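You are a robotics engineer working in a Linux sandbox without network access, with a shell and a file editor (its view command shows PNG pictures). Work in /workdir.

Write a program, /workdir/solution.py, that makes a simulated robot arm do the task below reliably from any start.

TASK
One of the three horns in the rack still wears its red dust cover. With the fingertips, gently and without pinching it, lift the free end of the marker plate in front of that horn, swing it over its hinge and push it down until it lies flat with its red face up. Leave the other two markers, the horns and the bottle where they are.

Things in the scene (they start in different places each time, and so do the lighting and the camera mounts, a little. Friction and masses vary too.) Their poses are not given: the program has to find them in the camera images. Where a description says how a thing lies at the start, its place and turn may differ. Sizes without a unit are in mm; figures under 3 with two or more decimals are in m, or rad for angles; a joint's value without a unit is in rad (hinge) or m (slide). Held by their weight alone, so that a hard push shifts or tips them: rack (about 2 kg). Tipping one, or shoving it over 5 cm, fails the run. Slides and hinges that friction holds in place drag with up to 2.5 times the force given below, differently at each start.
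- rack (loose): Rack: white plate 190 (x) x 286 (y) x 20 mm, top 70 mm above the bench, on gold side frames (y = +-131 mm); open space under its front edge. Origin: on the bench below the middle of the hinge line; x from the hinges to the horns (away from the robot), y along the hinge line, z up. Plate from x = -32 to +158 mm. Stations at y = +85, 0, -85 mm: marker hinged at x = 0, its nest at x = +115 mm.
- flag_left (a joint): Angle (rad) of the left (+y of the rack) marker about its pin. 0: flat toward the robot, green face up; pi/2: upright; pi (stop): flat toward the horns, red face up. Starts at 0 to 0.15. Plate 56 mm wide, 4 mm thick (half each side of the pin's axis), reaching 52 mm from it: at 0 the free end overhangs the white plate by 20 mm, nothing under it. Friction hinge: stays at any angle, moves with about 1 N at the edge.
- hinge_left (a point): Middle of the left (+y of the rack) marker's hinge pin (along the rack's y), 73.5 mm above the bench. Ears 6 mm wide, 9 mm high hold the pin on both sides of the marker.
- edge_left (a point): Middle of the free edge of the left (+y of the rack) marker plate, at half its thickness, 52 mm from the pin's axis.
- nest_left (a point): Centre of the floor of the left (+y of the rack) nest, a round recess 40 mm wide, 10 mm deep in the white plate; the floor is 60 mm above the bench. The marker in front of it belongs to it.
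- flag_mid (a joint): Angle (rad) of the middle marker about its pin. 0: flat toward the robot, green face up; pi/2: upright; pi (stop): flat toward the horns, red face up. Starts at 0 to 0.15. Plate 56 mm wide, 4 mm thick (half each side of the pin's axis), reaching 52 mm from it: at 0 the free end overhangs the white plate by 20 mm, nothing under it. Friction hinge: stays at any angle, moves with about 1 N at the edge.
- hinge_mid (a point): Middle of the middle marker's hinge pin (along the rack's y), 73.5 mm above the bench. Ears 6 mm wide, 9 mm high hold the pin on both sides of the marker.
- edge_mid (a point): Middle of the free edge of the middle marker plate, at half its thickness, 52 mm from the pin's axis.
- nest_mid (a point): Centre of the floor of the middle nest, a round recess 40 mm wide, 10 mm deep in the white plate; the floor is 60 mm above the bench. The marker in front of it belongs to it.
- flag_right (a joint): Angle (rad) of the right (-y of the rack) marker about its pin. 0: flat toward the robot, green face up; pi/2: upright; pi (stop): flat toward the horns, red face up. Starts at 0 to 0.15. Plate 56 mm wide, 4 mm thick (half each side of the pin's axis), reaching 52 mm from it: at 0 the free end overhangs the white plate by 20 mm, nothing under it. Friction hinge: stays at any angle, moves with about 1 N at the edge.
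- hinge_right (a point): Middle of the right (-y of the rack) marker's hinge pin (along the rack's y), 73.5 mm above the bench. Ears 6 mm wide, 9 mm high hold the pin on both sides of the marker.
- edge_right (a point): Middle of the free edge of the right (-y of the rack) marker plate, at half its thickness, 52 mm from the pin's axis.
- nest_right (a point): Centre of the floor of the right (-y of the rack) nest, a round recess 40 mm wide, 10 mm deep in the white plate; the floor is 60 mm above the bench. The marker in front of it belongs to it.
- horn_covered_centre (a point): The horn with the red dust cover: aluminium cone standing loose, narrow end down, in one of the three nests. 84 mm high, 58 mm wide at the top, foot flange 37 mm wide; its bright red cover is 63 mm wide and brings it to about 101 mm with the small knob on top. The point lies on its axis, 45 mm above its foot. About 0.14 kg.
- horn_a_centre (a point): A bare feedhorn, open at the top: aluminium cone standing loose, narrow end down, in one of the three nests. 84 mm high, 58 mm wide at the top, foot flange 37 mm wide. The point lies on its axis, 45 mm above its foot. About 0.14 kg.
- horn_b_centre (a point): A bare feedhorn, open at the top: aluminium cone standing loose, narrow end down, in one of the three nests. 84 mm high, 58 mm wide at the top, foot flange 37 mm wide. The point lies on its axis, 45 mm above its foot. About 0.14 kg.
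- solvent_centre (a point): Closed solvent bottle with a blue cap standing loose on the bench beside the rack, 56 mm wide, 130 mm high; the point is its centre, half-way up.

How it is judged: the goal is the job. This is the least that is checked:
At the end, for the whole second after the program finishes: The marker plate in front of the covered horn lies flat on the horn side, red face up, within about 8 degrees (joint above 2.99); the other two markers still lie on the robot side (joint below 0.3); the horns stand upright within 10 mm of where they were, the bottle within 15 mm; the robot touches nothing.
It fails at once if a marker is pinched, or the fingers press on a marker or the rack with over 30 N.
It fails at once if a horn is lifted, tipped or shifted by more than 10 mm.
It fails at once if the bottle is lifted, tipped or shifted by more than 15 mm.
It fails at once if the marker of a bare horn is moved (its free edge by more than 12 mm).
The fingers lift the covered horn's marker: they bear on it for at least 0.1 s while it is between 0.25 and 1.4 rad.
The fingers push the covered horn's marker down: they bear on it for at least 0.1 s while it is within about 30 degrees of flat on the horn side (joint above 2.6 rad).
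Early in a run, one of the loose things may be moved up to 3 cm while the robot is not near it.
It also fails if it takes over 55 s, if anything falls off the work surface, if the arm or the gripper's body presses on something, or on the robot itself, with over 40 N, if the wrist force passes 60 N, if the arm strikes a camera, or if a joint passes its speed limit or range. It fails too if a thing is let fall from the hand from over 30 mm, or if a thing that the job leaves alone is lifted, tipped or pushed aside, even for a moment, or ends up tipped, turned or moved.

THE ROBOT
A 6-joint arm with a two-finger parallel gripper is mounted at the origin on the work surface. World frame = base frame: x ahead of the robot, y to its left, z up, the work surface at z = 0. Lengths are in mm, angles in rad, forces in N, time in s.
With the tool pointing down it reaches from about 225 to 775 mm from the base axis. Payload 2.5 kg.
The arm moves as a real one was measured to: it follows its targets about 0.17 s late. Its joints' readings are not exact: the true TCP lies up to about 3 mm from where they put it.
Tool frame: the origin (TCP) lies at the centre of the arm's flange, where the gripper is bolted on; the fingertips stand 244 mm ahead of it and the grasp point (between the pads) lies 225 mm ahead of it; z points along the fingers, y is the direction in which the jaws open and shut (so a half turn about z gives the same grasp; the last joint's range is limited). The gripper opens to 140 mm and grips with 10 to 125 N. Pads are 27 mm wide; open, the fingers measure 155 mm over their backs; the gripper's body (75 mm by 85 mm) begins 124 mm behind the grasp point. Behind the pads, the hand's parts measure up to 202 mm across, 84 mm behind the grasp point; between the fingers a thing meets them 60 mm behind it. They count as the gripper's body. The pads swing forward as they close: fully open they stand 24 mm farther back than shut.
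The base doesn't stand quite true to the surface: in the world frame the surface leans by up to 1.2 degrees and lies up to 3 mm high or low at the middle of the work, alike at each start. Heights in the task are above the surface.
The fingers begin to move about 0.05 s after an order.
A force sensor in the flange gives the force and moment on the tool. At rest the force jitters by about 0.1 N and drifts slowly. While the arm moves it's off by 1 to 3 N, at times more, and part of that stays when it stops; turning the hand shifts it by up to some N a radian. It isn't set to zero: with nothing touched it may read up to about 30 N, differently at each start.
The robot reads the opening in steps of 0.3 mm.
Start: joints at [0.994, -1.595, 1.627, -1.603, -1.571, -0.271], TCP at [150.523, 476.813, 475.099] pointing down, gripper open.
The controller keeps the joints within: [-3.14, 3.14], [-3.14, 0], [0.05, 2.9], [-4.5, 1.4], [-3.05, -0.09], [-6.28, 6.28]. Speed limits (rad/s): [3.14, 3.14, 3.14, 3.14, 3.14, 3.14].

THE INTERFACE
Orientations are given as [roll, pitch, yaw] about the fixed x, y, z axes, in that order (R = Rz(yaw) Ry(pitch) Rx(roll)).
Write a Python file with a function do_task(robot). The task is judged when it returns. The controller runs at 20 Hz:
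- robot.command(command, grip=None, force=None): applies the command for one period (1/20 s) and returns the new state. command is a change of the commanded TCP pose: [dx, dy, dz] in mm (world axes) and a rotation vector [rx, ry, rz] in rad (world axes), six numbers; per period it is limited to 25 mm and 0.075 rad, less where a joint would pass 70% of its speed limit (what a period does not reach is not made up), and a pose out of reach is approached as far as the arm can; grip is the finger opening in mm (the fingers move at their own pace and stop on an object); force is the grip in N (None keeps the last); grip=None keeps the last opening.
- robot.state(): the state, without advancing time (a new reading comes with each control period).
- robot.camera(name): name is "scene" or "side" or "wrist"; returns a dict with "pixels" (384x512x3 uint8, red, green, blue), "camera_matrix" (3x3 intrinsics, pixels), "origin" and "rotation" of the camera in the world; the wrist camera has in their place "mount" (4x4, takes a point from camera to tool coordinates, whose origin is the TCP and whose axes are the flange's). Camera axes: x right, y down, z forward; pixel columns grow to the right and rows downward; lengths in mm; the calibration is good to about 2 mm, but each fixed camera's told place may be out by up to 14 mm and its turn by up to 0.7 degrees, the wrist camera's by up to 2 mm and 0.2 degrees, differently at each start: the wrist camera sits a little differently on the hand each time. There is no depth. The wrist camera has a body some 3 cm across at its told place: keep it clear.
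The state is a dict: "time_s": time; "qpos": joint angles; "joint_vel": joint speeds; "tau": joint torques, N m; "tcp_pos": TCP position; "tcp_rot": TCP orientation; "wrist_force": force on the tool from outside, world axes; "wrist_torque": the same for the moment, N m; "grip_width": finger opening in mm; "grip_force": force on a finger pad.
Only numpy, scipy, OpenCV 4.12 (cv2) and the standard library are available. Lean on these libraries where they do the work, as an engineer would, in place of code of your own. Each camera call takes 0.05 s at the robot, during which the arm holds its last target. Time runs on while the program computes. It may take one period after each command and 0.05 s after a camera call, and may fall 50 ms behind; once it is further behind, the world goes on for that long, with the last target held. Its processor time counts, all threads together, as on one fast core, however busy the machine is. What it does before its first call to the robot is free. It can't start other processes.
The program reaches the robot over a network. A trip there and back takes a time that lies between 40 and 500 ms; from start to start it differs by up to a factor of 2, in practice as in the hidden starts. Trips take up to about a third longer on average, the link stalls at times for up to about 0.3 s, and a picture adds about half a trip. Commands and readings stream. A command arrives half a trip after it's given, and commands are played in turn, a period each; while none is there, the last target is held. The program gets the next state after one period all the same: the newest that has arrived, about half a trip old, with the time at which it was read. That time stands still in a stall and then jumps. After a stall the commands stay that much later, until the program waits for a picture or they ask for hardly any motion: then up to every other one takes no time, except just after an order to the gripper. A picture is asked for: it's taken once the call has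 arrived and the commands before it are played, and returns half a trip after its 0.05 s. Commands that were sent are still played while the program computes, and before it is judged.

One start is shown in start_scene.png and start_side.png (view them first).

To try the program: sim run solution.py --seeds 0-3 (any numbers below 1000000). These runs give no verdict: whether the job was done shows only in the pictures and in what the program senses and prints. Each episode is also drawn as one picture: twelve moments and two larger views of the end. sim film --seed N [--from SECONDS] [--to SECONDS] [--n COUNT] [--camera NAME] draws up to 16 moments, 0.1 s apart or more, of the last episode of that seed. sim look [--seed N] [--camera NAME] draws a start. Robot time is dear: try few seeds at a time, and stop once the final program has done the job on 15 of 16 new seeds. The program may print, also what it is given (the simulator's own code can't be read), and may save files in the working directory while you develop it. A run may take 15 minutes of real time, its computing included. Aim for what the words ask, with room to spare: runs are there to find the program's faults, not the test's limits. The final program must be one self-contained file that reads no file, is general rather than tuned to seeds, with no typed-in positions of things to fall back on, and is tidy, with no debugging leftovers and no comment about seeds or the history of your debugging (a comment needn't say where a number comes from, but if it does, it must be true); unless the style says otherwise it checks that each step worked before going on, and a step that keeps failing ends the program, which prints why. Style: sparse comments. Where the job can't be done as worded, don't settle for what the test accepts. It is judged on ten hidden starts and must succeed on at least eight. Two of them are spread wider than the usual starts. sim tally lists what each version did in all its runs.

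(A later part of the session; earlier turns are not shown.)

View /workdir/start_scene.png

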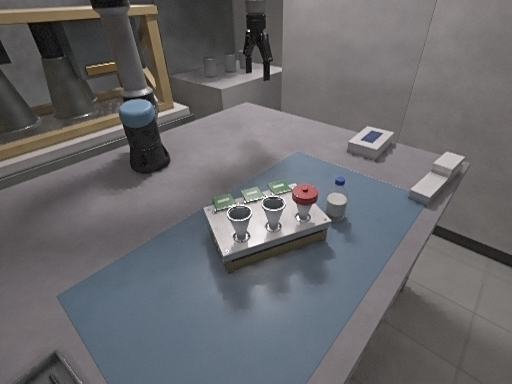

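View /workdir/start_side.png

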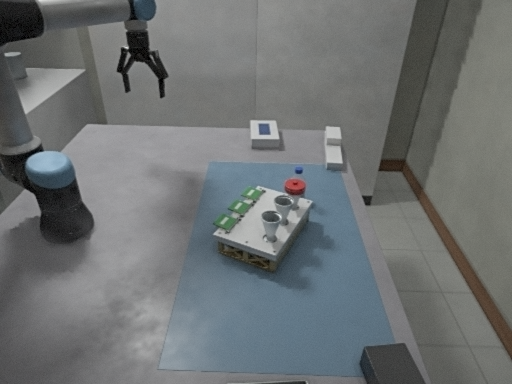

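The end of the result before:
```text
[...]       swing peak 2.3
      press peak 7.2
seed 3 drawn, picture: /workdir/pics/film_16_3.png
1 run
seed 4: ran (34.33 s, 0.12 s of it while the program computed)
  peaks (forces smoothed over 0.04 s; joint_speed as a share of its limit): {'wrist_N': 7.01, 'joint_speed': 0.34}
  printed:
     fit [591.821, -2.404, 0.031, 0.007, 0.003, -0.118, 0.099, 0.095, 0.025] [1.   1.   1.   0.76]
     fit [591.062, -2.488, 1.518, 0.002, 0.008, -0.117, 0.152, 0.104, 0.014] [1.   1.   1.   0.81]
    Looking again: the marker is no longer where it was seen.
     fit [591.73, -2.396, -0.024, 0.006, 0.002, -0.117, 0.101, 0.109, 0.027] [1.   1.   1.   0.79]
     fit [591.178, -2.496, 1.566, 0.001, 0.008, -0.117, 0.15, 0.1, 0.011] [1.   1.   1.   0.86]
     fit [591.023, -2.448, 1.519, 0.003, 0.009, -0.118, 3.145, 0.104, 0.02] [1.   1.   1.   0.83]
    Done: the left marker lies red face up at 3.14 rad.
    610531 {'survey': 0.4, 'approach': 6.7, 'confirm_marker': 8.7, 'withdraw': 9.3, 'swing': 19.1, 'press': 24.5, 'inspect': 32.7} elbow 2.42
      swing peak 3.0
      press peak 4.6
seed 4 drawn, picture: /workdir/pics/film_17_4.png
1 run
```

```bash
cd /workdir; sim run solution.py --seeds 100-107
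```

```text
seed 100: ran (21.63 s)
  peaks (forces smoothed over 0.04 s; joint_speed as a share of its limit): {'wrist_N': 8.99, 'joint_speed': 0.29}
  printed:
    Done: the middle marker lies red face up at 3.12 rad.
seed 101: ran (25.62 s)
  peaks (forces smoothed over 0.04 s; joint_speed as a share of its limit): {'wrist_N': 8.22, 'joint_speed': 0.31}
  printed:
    Done: the right marker lies red face up at 3.14 rad.
seed 102: ran (23.2 s)
  peaks (forces smoothed over 0.04 s; joint_speed as a share of its limit): {'wrist_N': 6.49, 'joint_speed': 0.3}
  printed:
    Done: the middle marker lies red face up at 3.12 rad.
seed 103: ran (24.98 s)
  peaks (forces smoothed over 0.04 s; joint_speed as a share of its limit): {'wrist_N': 7.54, 'joint_speed': 0.34}
  printed:
    Done: the left marker lies red face up at 3.13 rad.
seed 104: ran (23.48 s)
  peaks (forces smoothed over 0.04 s; joint_speed as a share of its limit): {'wrist_N': 8.75, 'joint_speed': 0.34}
  printed:
    Done: the middle marker lies red face up at 3.13 rad.
seed 105: ran (25.84 s)
  peaks (forces smoothed over 0.04 s; joint_speed as a share of its limit): {'wrist_N': 8.42, 'joint_speed': 0.33}
  printed:
    Done: the right marker lies red face up at 3.14 rad.
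seed 106: ran (23.97 s)
  peaks (forces smoothed over 0.04 s; joint_speed as a share of its limit): {'wrist_N': 8.49, 'joint_speed': 0.32}
  printed:
    Done: the middle marker lies red face up at 3.13 rad.
seed 107: ran (22.87 s)
  peaks (forces smoothed over 0.04 s; joint_speed as a share of its limit): {'wrist_N': 8.7, 'joint_speed': 0.32}
  printed:
    Done: the left marker lies red face up at 3.13 rad.
seed 100 drawn, picture: /workdir/pics/film_25_100.png
seed 101 drawn, picture: /workdir/pics/film_25_101.png
seed 102 drawn, picture: /workdir/pics/film_25_102.png
seed 103 drawn, picture: /workdir/pics/film_25_103.png
seed 104 drawn, picture: /workdir/pics/film_25_104.png
seed 105 drawn, picture: /workdir/pics/film_25_105.png
seed 106 drawn, picture: /workdir/pics/film_25_106.png
seed 107 drawn, picture: /workdir/pics/film_25_107.png
8 run
```

```bash
cd /workdir; sim run solution.py --seeds 108-115 | grep -v drawn; python3 -c "
import cv2,glob,numpy as np
for n,a in(('m.png',100),('m2.png',108)):
    I=[cv2.resize(cv2.imread(glob.glob(f'pics/film_*_{s}.png')[0])[675:],(880,330),interpolation=cv2.INTER_AREA) for s in range(a,a+8)]
    cv2.imwrite(n,np.vstack([np.hstack(I[k:k+2]) for k in range(0,8,2)]))
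import pickle
R=[]
for k,i in((573451,3),(576417,3),(575176,3),(610531,8)):
    L,S=pickle.load(open(f'd/run_{k}.pk','rb'));R.append(cv2.absdiff(S[i][1]['pixels'],S[-1][1]['pixels']))
cv2.imwrite('m3.png',cv2.convertScaleAbs(np.vstack([np.hstack(R[:2]),np.hstack(R[2:])]),alpha=2))"; sim tally
```

View /workdir/m.png

View /workdir/m2.png

View /workdir/m3.png

```text
seed 108: ran (23.65 s)
  peaks (forces smoothed over 0.04 s; joint_speed as a share of its limit): {'wrist_N': 7.51, 'joint_speed': 0.33}
  printed:
    Done: the left marker lies red face up at 3.12 rad.
seed 109: ran (25.68 s)
  peaks (forces smoothed over 0.04 s; joint_speed as a share of its limit): {'wrist_N': 6.42, 'joint_speed': 0.33}
  printed:
    Done: the left marker lies red face up at 3.15 rad.
seed 110: ran (22.85 s)
  peaks (forces smoothed over 0.04 s; joint_speed as a share of its limit): {'wrist_N': 8.91, 'joint_speed': 0.34}
  printed:
    Done: the middle marker lies red face up at 3.14 rad.
seed 111: ran (25.18 s)
  peaks (forces smoothed over 0.04 s; joint_speed as a share of its limit): {'wrist_N': 8.63, 'joint_speed': 0.34}
  printed:
    Done: the right marker lies red face up at 3.14 rad.
seed 112: ran (22.63 s)
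  peaks (forces smoothed over 0.04 s; joint_speed as a share of its limit): {'wrist_N': 9.07, 'joint_speed': 0.31}
  printed:
    Done: the middle marker lies red face up at 3.13 rad.
seed 113: ran (25.82 s)
  peaks (forces smoothed over 0.04 s; joint_speed as a share of its limit): {'wrist_N': 8.2, 'joint_speed': 0.32}
  printed:
    Done: the right marker lies red face up at 3.14 rad.
seed 114: ran (23.9 s)
  peaks (forces smoothed over 0.04 s; joint_speed as a share of its limit): {'wrist_N': 7.79, 'joint_speed': 0.35}
  printed:
    Done: the middle marker lies red face up at 3.14 rad.
seed 115: ran (22.24 s)
  peaks (forces smoothed over 0.04 s; joint_speed as a share of its limit): {'wrist_N': 9.29, 'joint_speed': 0.34}
  printed:
    Done: the right marker lies red face up at 3.14 rad.
8 run
version 1, p0.py: 4 runs, on seeds 0-3; peak wrist force 0 N, highest fall 0 mm, largest shift of a thing to be left alone 0 mm
version 2, p1.py: 3 runs, on seeds 0-2; peak wrist force 2 N, highest fall 0 mm, largest shift of a thing to be left alone 0 mm
version 3, dbg.py: 2 runs, on seeds 0-1; peak wrist force 8 N, highest fall 0 mm, largest shift of a thing to be left alone 1 mm
version 4, dbg.py: 4 runs, on seeds 0,2,5,7; peak wrist force 9 N, highest fall 0 mm, largest shift of a thing to be left alone 0 mm
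version 5, dbg.py: 2 runs, on seeds 5,7; peak wrist force 8 N, highest fall 0 mm, largest shift of a thing to be left alone 0 mm
version 6, inj1.py: 1 runs, on seeds 3; peak wrist force 9 N, highest fall 0 mm, largest shift of a thing to be left alone 0 mm
version 7, inj2.py: 1 runs, on seeds 4; peak wrist force 7 N, highest fall 0 mm, largest shift of a thing to be left alone 0 mm
version 8, solution.py as it stands: 16 runs, on seeds 100-115; peak wrist force 9 N, highest fall 0 mm, largest shift of a thing to be left alone 0 mm
```

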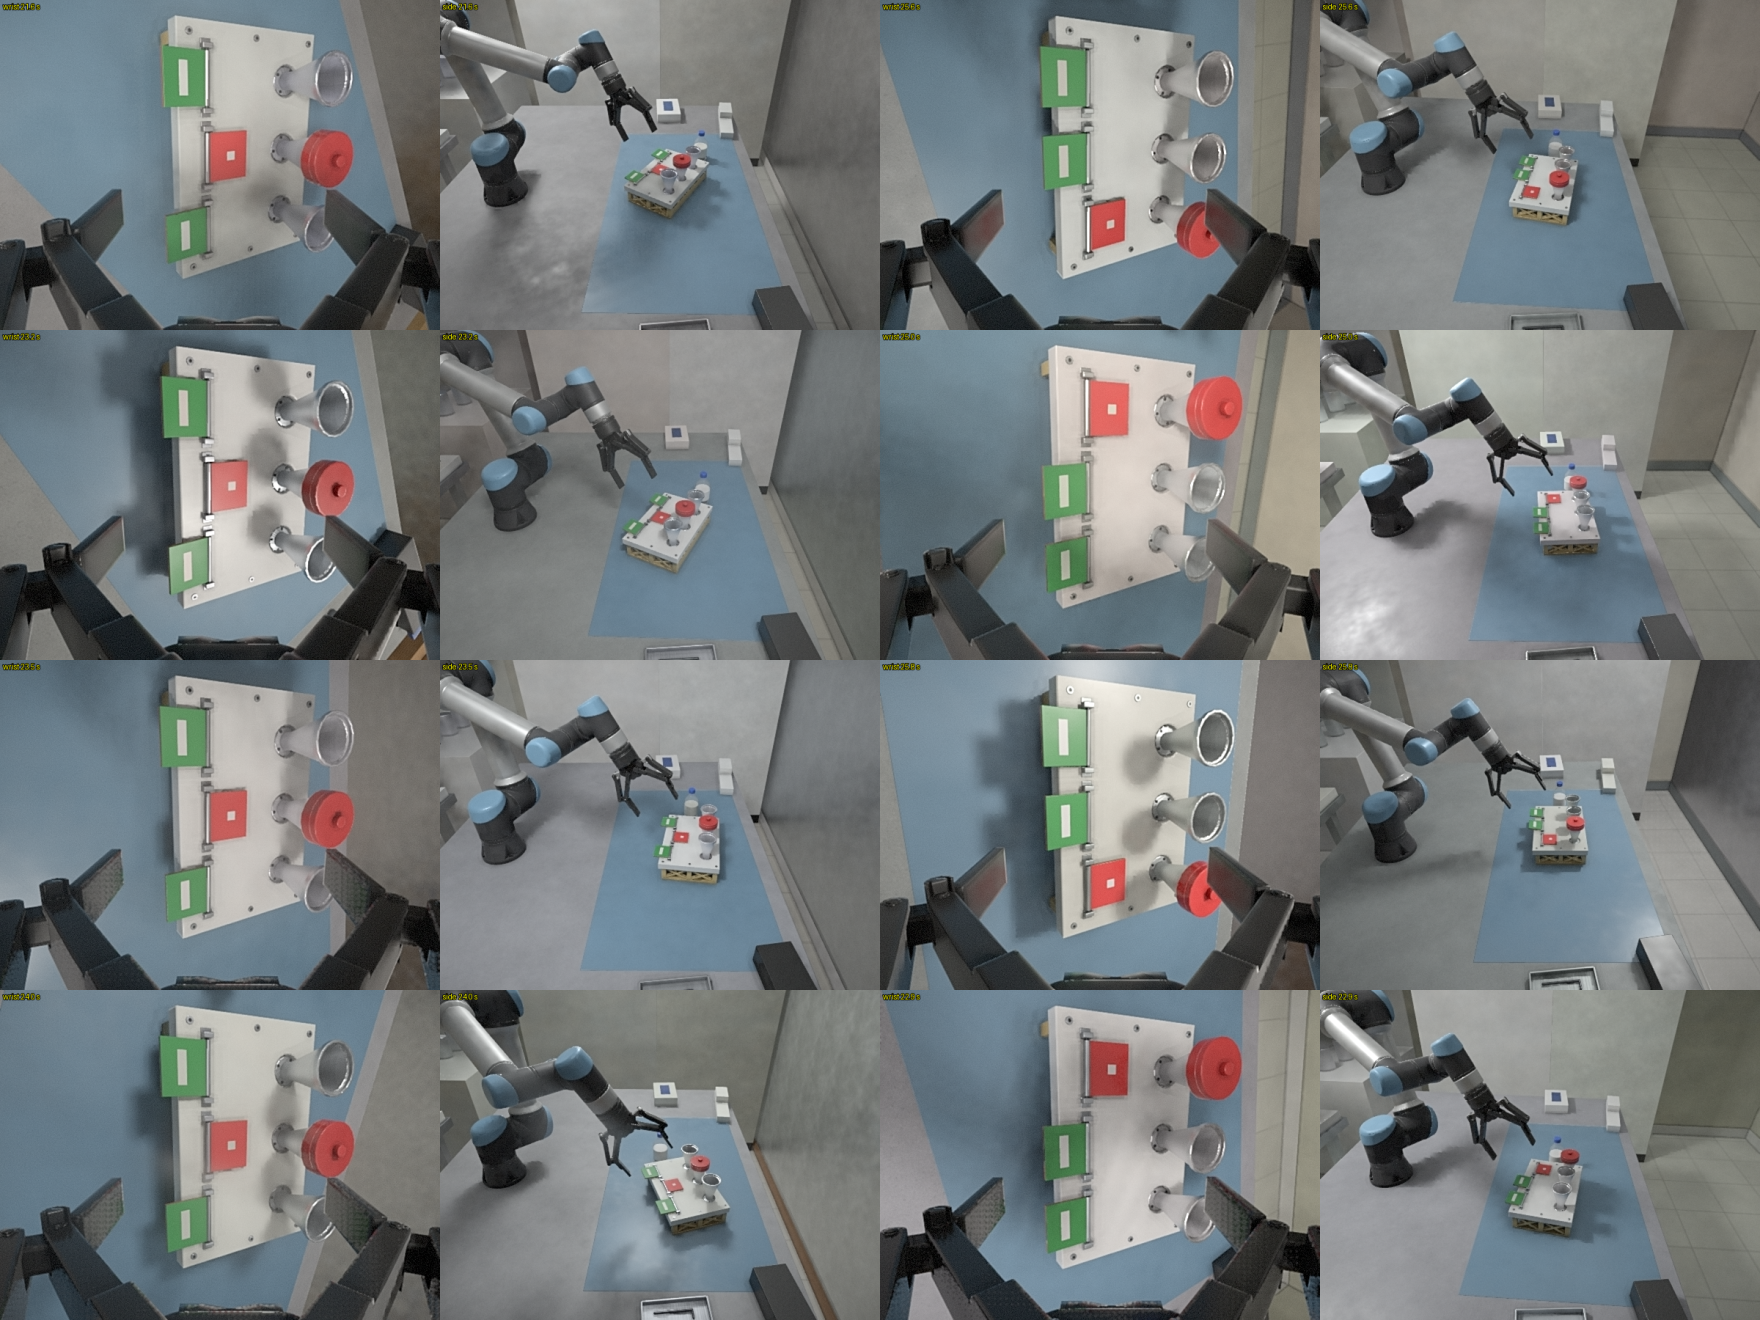

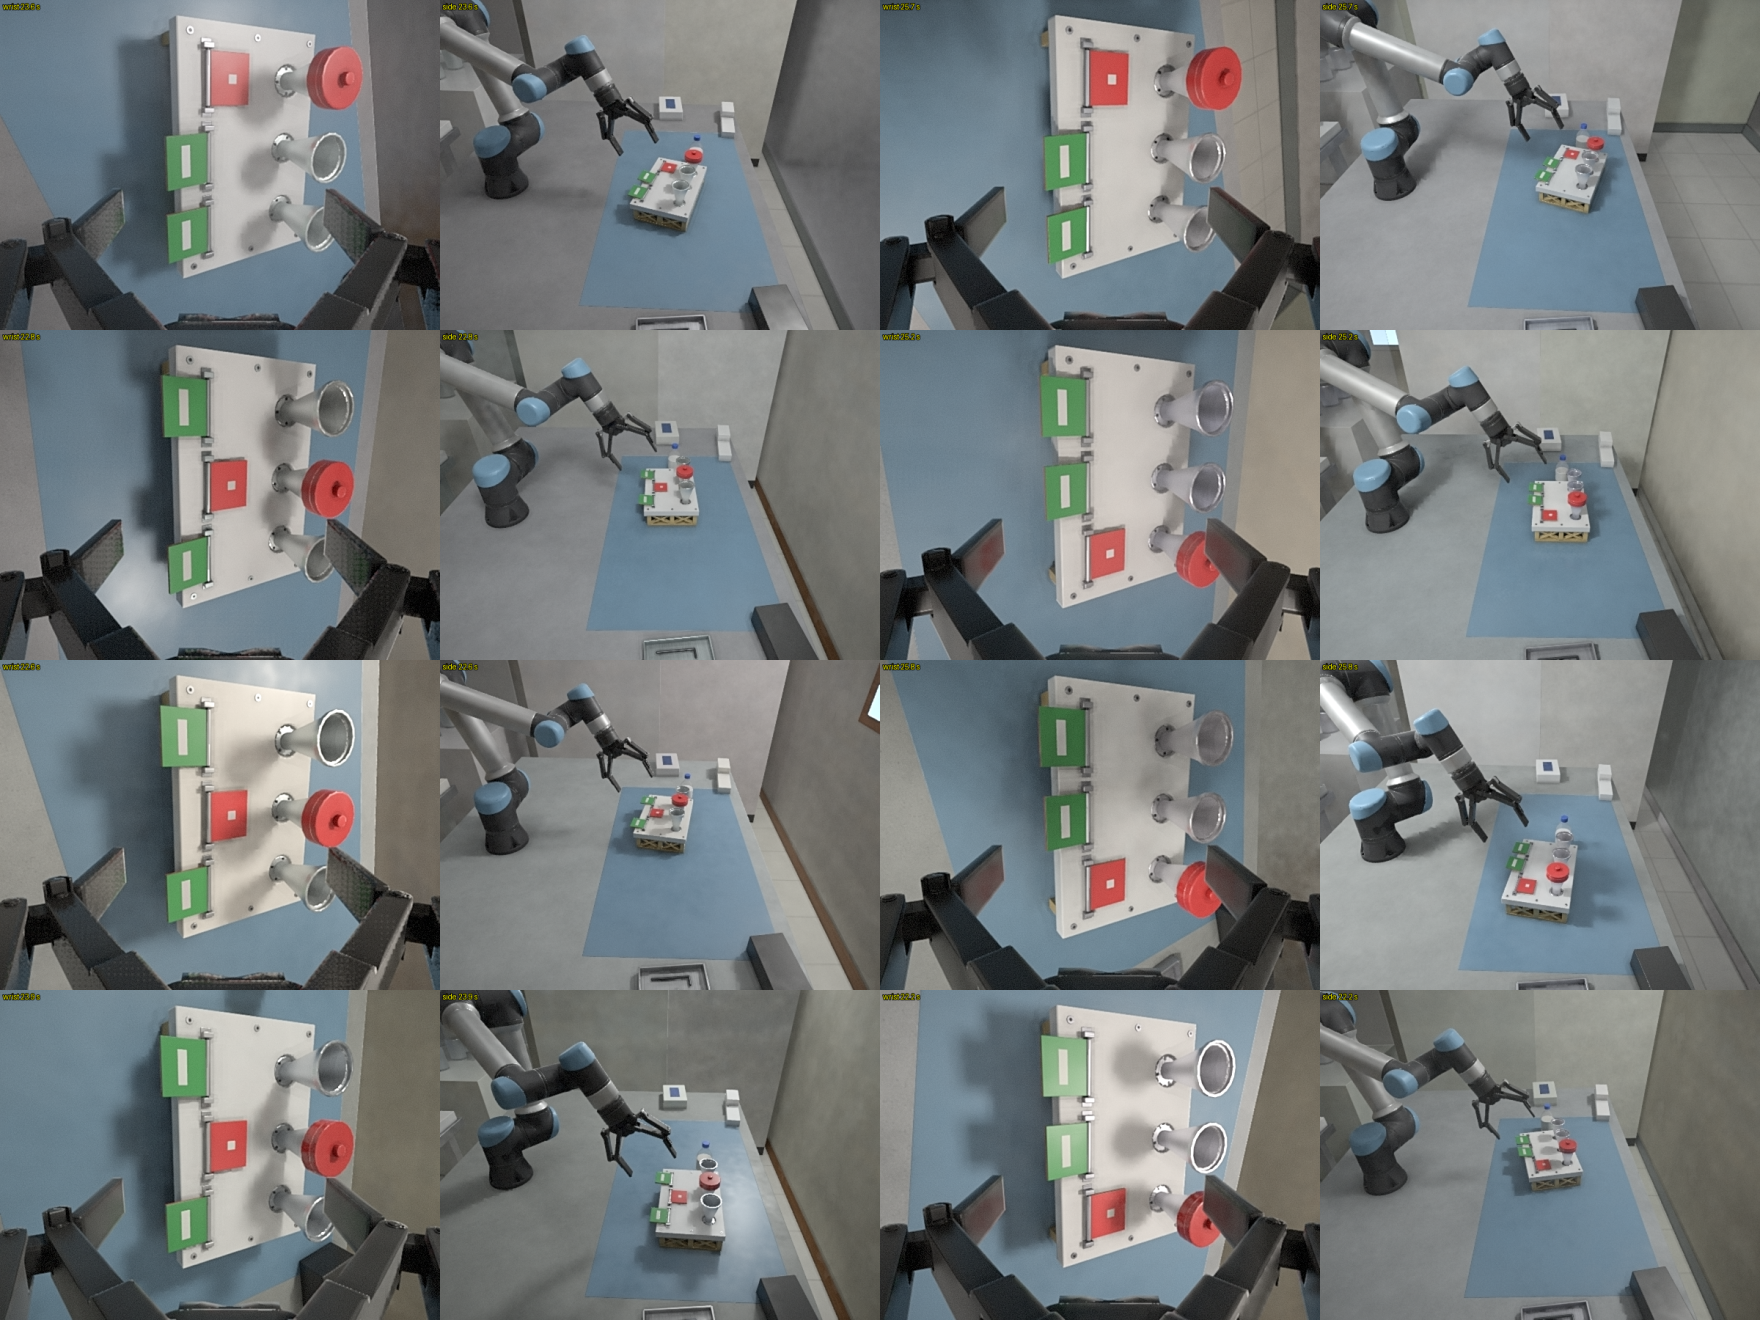

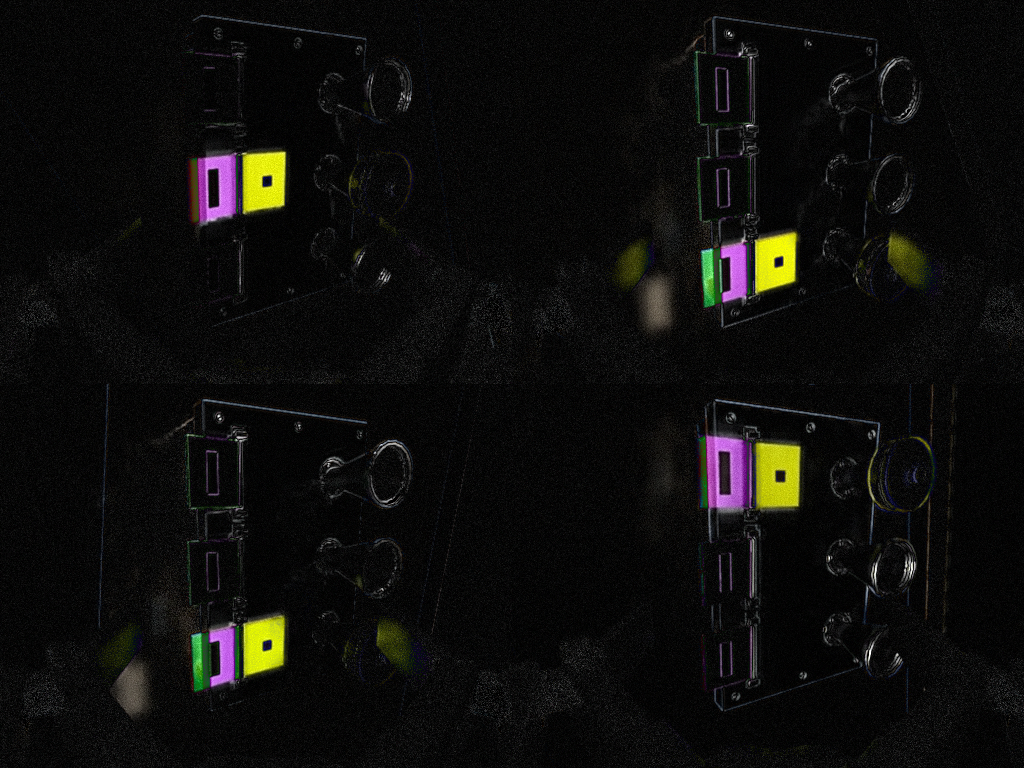

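```bash
cd /workdir; rm -rf d __pycache__ p0.py p1.py base.py arm.py t.py k.py v.py wrap.py dbg.py inj1.py inj2.py m.png m2.png m3.png; ls; cat solution.py; sim tally | tail -1
```

```text
pics
solution.py
start_scene.png
start_side.png
"""Turn over the marker in front of the covered horn with the shut fingertips.

Lengths are in mm, angles in rad, forces in N.
"""
import cv2
import numpy as np
from scipy.ndimage import gaussian_filter1d
from scipy.optimize import least_squares
from scipy.spatial.transform import Rotation as Rot

PERIOD = 0.05
LATEST_RETRY, LATEST_PRESS = 31.0, 48.0

# Rack frame.
STATIONS = np.array([85.0, 0.0, -85.0])
NAMES = ("left", "middle", "right")
PIN_Z = 73.5
MARKER_REACH, MARKER_HALF_WIDTH, MARKER_HALF_THICKNESS = 52.0, 28.0, 2.0
PLATE_CORNERS = np.array([[-32, -143, 70], [158, -143, 70], [158, 143, 70], [-32, 143, 70]], float)
COVER_X, COVER_Z = 115.0, 150.0

# The shut fingers form a blade that leans back by TILT to reach under the marker.
# The toe is the upper corner of its end and the heel the lower one.
TIP = np.array([0.0, 0.0, 244.0])
TILT = np.radians(30)
TOE = 7.5 * np.array([np.cos(TILT), 0.0, np.sin(TILT)])
HEEL = -TOE
OVERHEAD = np.array([58.0, -15.0, 255.0])
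LOOKOUT = np.array([-40.0, -5.0, 175.0])

# Measured from the middle of the hinge pin.
TOE_ENTRY = np.array([-58.0, 0.0, -28.0])
SWING_RADIUS = 42.0
HEEL_PRESS = np.array([37.0, 0.0, 9.0])

SEAT_FORCE = 6.0
JAM_FORCE = 14.0
FLAT = np.pi - 0.1
RAISED = 0.3


class StepFailed(Exception):
    pass


class View:
    """A picture with the pose of the camera that took it."""

    def __init__(self, shot, state=None):
        self.K = np.asarray(shot["camera_matrix"])
        if "mount" in shot:
            mount = np.asarray(shot["mount"])
            tool = Rot.from_euler("xyz", state["tcp_rot"]).as_matrix()
            self.R = tool @ mount[:3, :3]
            self.origin = state["tcp_pos"] + tool @ mount[:3, 3]
        else:
            self.R = Rot.from_euler("xyz", shot["rotation"]).as_matrix()
            self.origin = np.asarray(shot["origin"])
        r, g, b = cv2.split(cv2.GaussianBlur(np.asarray(shot["pixels"], np.float32), (0, 0), 0.8))
        self.size = np.array(r.shape[::-1])
        self.is_green = np.clip(((g - np.maximum(r, b)) / (g + 20) - 0.03) / 0.08, 0, 1)
        self.is_red = np.clip(((r - np.maximum(g, b)) / (r + 20) - 0.10) / 0.10, 0, 1)
        self.contrast = {"green": g - (r + b) / 2, "red": r - (g + b) / 2, "white": r}

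    def project(self, points):
        p = (points - self.origin) @ self.R @ self.K.T
        return p[..., :2] / np.maximum(p[..., 2:], 1.0)


class Rack:
    """Position, roll, pitch and yaw of the rack, then the three marker angles."""

    def __init__(self, params):
        self.params = np.array(params, float)
        self.origin, self.yaw, self.angles = self.params[:3], self.params[5], self.params[6:]
        self.R = Rot.from_euler("xyz", self.params[3:6]).as_matrix()

    def world(self, points):
        return np.asarray(points) @ self.R.T + self.origin

    def from_pin(self, station, points):
        return self.world(np.add(points, [0.0, STATIONS[station], PIN_Z]))

    def distance(self, other):
        return max(np.linalg.norm(self.from_pin(i, 0) - other.from_pin(i, 0)) for i in range(3))

    def outlines(self):
        """Corners of the three markers and of the plate, anticlockwise from above."""
        shapes = []
        for station, angle in enumerate(self.angles):
            side = np.sign(np.cos(angle))
            along = np.outer([8, MARKER_REACH, MARKER_REACH, 8], [-np.cos(angle), 0, np.sin(angle)])
            across = np.outer([1, 1, -1, -1], [0, MARKER_HALF_WIDTH, 0])
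            layer = MARKER_HALF_THICKNESS / 2 * np.array([np.sin(angle), 0, np.cos(angle)])
            shapes.append(self.from_pin(station, along + side * (across + layer)))
        return np.array(shapes + [self.world(PLATE_CORNERS)])


def sample(image, pixels):
    return cv2.remap(image, pixels.astype(np.float32), None, cv2.INTER_LINEAR)


def search_rack(views, centre, span, cell, yaws):
    """Match the row of three green markers on the plane in which they lie."""
    ticks = np.arange(-span, span + cell, cell)
    x, y = np.meshgrid(centre[0] + ticks, centre[1] + ticks)
    plane = np.dstack([x, y, np.full(x.shape, PIN_Z + MARKER_HALF_THICKNESS)])
    green = np.mean([sample(view.is_green, view.project(plane)) for view in views], axis=0)
    half = int(145 / cell)
    u, v = np.meshgrid(*[np.arange(-half, half + 1) * cell] * 2)
    matches = []
    for yaw in yaws:
        a, b = u * np.cos(yaw) + v * np.sin(yaw), v * np.cos(yaw) - u * np.sin(yaw)
        outside = np.maximum(abs(a + MARKER_REACH / 2) - MARKER_REACH / 2,
                             np.min([abs(b - s) for s in STATIONS], axis=0) - MARKER_HALF_WIDTH)
        face, rim = outside < 0, (outside >= 0) & (outside < 14)
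        kernel = (face / face.sum() - rim / rim.sum()).astype(np.float32)
        _, score, _, (i, j) = cv2.minMaxLoc(cv2.filter2D(green, -1, kernel, borderType=cv2.BORDER_CONSTANT))
        matches.append((score, x[j, i], y[j, i], yaw))
    score, x, y, yaw = max(matches)
    if score < 0.2:
        raise StepFailed("the three green markers are not in sight")
    return Rack([x, y, 0, 0, 0, yaw, 0.07, 0.07, 0.07])


def edge_points(view, rack):
    """Pixels along three sides of each outline, and their outward normals."""
    corners = view.project(rack.outlines())
    sides = np.diff(corners, axis=1)[:, :, None]
    points = corners[:, :3, None] + sides * np.linspace(0.1, 0.9, 14)[:, None]
    normals = sides[..., ::-1] * [-1, 1] / np.linalg.norm(sides, axis=-1, keepdims=True)
    return points.reshape(4, -1, 2), np.broadcast_to(normals, points.shape).reshape(4, -1, 2)


def find_edges(view, rack, reach):
    """Where each outline's colour falls off fastest within reach pixels, and whether it clearly does."""
    colours = ["green" if angle < np.pi / 2 else "red" for angle in rack.angles] + ["white"]
    points, normals = edge_points(view, rack)
    offsets = np.arange(-reach, reach + 0.1, 0.25)
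    lines = points[:, :, None] + normals[:, :, None] * offsets[:, None]
    profiles = np.array([sample(view.contrast[c], line) for c, line in zip(colours, lines)])
    fall = -gaussian_filter1d(profiles, 2.0, order=1, mode="nearest") / 0.25
    in_frame = ((lines > 0) & (lines < view.size - 1)).all(axis=(2, 3))
    return points + normals * offsets[fall.argmax(axis=-1), None], in_frame & (fall.max(axis=-1) > 3.0)


def fit_rack(view, rack):
    """Fit the rack and marker angles to the edges; also return the share of each outline that fits."""
    rest = np.r_[0.0, 0.0, 0.0, rack.angles]
    spread = np.array([10.0, 0.01, 0.01, 0.3, 0.3, 0.3])

    def gaps(params, found):
        points, normals = edge_points(view, Rack(params))
        return ((found - points) * normals).sum(axis=-1)

    def residuals(params, found, clear, scale):
        saturated = scale * np.arctan(gaps(params, found)[clear] / scale)
        return np.r_[saturated, (params[[2, 3, 4, 6, 7, 8]] - rest) / spread]

    for reach in (12, 6, 3):
        found, clear = find_edges(view, rack, reach)
        rack = Rack(least_squares(residuals, rack.params, args=(found, clear, reach / 3),
                                  x_scale="jac", max_nfev=15).x)
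    return rack, (clear & (abs(gaps(rack.params, found)) < 1.2)).mean(axis=1)


def locate_rack(view, guess):
    yaws = guess.yaw + np.radians(np.arange(-14, 15, 2))
    rack, support = fit_rack(view, search_rack([view], guess.origin, 210, 3, yaws))
    if support[:3].mean() < 0.6 or abs(rack.origin[2]) > 15:
        raise StepFailed("the rack's outline does not fit the wrist picture")
    return rack


def covered_station(view, rack):
    x, y = np.meshgrid(*[np.linspace(-18, 18, 9)] * 2)
    patch = np.dstack([COVER_X + x, y, np.full(x.shape, COVER_Z)])
    red = [sample(view.is_red, view.project(rack.world(patch + [0, s, 0]))).mean() for s in STATIONS]
    _, second, best = np.argsort(red)
    if red[best] - red[second] < 0.35:
        raise StepFailed("no single horn shows a red cover")
    return int(best)


def hand(yaw, tilt):
    """Jaws along the rack's x axis, fingers pointing down and ahead by tilt."""
    return Rot.from_euler("yz", [-tilt, yaw]) * Rot.from_euler("xz", [np.pi, np.pi / 2])


class Arm:
    """Moves the point between the shut fingertips; tip and rot hold the commanded pose."""

    def __init__(self, robot):
        self.robot = robot
        self.state = robot.state()
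        self.tip, self.rot = self.measured()

    def measured(self):
        rot = Rot.from_euler("xyz", self.state["tcp_rot"])
        return self.state["tcp_pos"] + rot.apply(TIP), rot

    def step(self, tip, rot, **grip):
        shift = (tip - rot.apply(TIP)) - (self.tip - self.rot.apply(TIP))
        self.state = self.robot.command(np.r_[shift, (rot * self.rot.inv()).as_rotvec()], **grip)
        self.tip, self.rot = tip, rot

    def hold(self, **grip):
        self.step(self.tip, self.rot, **grip)
        return self.state

    def wait(self, done, complaint):
        for _ in range(60):
            self.hold()
            if done():
                return
        raise StepFailed(complaint)

    def settle(self):
        try:
            self.wait(lambda: np.linalg.norm(self.measured()[0] - self.tip) < 0.3,
                      "the arm did not reach its target")
        except StepFailed:
            self.tip, self.rot = self.measured()
            raise

    def move(self, tip, rot, speed=130.0):
        start, first = self.tip, self.rot
        turn = (rot * first.inv()).as_rotvec()
        seconds = max(np.linalg.norm(tip - start) / speed, np.linalg.norm(turn) / 0.35, 0.3)
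        for s in (1 - np.cos(np.linspace(0, np.pi, int(seconds / PERIOD) + 1)[1:])) / 2:
            self.step(start + s * (tip - start), Rot.from_rotvec(s * turn) * first)

    def resting_force(self):
        self.settle()
        return np.mean([self.hold()["wrist_force"] for _ in range(4)], axis=0)

    def look(self):
        self.settle()
        shot = self.robot.camera("wrist")
        return View(shot, self.hold())


def survey(arm):
    """Find the rack and the covered horn; two wrist pictures must agree on the rack's place."""
    views = [View(arm.robot.camera(name)) for name in ("scene", "side")]
    rack = search_rack(views, (500, 0), 480, 6, np.radians(np.arange(-84, 85, 4)))
    arm.move(rack.world(OVERHEAD), hand(rack.yaw, 0.0), speed=210.0)
    view = arm.look()
    first = locate_rack(view, rack)
    station = covered_station(view, first)
    arm.move(first.world(LOOKOUT), hand(first.yaw, TILT))
    view = arm.look()
    rack = locate_rack(view, first)
    if rack.distance(first) > 8.0:
        raise StepFailed("two pictures of the rack disagree")
    return rack, station


def approach(arm, rack, station):
    """Bring the shut fingers in front of the marker, below its free end."""
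    arm.hold(grip=0.0, force=30.0)
    entry = TOE_ENTRY - TOE
    arm.move(rack.from_pin(station, entry + [-15, 0, 95]), hand(rack.yaw, TILT))
    arm.wait(lambda: arm.state["grip_width"] < 1.0, "the fingers did not shut")
    arm.move(rack.from_pin(station, entry), arm.rot, speed=100.0)


def confirm_marker(arm, rack, station):
    """Check that the part of the marker not hidden by the fingers is where it should be."""
    view = arm.look()
    _, clear = find_edges(view, rack, 6)
    near_side, free_edge, _ = clear[station].reshape(3, -1).mean(axis=1)
    if near_side < 0.8 or free_edge < 0.4:
        withdraw(arm, rack)
        raise StepFailed("the marker is no longer where it was seen")


def get_ready(arm):
    for tries_left in (2, 1, 0):
        try:
            rack, station = survey(arm)
            approach(arm, rack, station)
            confirm_marker(arm, rack, station)
            return rack, station
        except StepFailed as problem:
            if not tries_left:
                raise
            print(f"Looking again: {problem}.")


def swing(arm, rack, station):
    """Lift the free end and carry it over the hinge; back out along the same path if it jams."""
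    angles = np.radians(np.linspace(0, 148, 38))
    arc = SWING_RADIUS * np.c_[-np.cos(angles), np.zeros_like(angles), np.sin(angles)]
    # The toe meets the marker going straight up: moving forward would wedge it against its pin.
    toe = np.vstack([TOE_ENTRY, [-SWING_RADIUS, 0, TOE_ENTRY[2]], arc])
    corners = rack.from_pin(station, np.vstack([toe - TOE, HEEL_PRESS - HEEL]))
    travel = np.r_[0, np.cumsum(np.linalg.norm(np.diff(corners, axis=0), axis=1))]
    stops = np.linspace(0, travel[-1], int(travel[-1] / (32.0 * PERIOD)))
    path = np.column_stack([np.interp(stops, travel, axis) for axis in corners.T])
    zero = arm.resting_force()
    for i, point in enumerate(path):
        arm.step(point, arm.rot)
        if np.linalg.norm(arm.state["wrist_force"] - zero) > JAM_FORCE:
            for back in path[i::-2]:
                arm.step(back, arm.rot)
            raise StepFailed("the fingers met too much resistance in the swing")


def press(arm, rack, station):
    """Creep down on the marker until its stop pushes back."""
    start = rack.from_pin(station, HEEL_PRESS - HEEL)
    arm.move(start + [0, 0, 2], arm.rot)
    zero = arm.resting_force()
    arm.move(start, arm.rot)
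    while start[2] - arm.tip[2] < 14.0 and arm.state["time_s"] < LATEST_PRESS:
        if arm.state["wrist_force"][2] - zero[2] > SEAT_FORCE:
            return
        # Readings come late, so the target is kept close to the last reported height.
        lead = arm.measured()[0][2] - arm.tip[2]
        arm.step(arm.tip - [0, 0, np.clip(1.0 - lead, 0.02, 0.15)], arm.rot)
    raise StepFailed("the marker's stop was not felt")


def withdraw(arm, rack):
    rise = rack.world(LOOKOUT)[2] - arm.tip[2]
    arm.move(arm.tip + rack.R @ [-15, 0, rise], arm.rot)
    arm.move(rack.world(LOOKOUT), arm.rot)
    arm.hold(grip=140.0)
    arm.wait(lambda: arm.state["grip_width"] > 135.0, "the fingers did not open")


def inspect(arm, rack, station):
    """Measure the rack again; also return whether the marker lies flat with its red face up."""
    expected = Rack(rack.params)
    expected.angles[station] = np.pi
    seen, support = fit_rack(arm.look(), expected)
    others = [i for i in range(3) if i != station]
    if support[others].min() < 0.4 or seen.angles[others].max() > RAISED:
        raise StepFailed("the other two markers are not seen lying green face up")
    return seen, support[station] > 0.6 and seen.angles[station] > FLAT


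def turn_marker(arm, rack, station):
    for tries_left in (1, 0):
        try:
            swing(arm, rack, station)
            press(arm, rack, station)
        except StepFailed as problem:
            print(f"Backing off: {problem}.")
        withdraw(arm, rack)
        rack, flat = inspect(arm, rack, station)
        if flat:
            return rack.angles[station]
        if not tries_left or arm.state["time_s"] > LATEST_RETRY:
            raise StepFailed("the marker is not seen lying flat with its red face up")
        print("Trying again: the marker is not flat yet.")
        approach(arm, rack, station)


def do_task(robot):
    cv2.setNumThreads(1)
    arm = Arm(robot)
    try:
        rack, station = get_ready(arm)
        angle = turn_marker(arm, rack, station)
        print(f"Done: the {NAMES[station]} marker lies red face up at {angle:.2f} rad.")
    except StepFailed as problem:
        print(f"Stopped: {problem}.")
version 8, solution.py as it stands: 16 runs, on seeds 100-115; peak wrist force 9 N, highest fall 0 mm, largest shift of a thing to be left alone 0 mm
```

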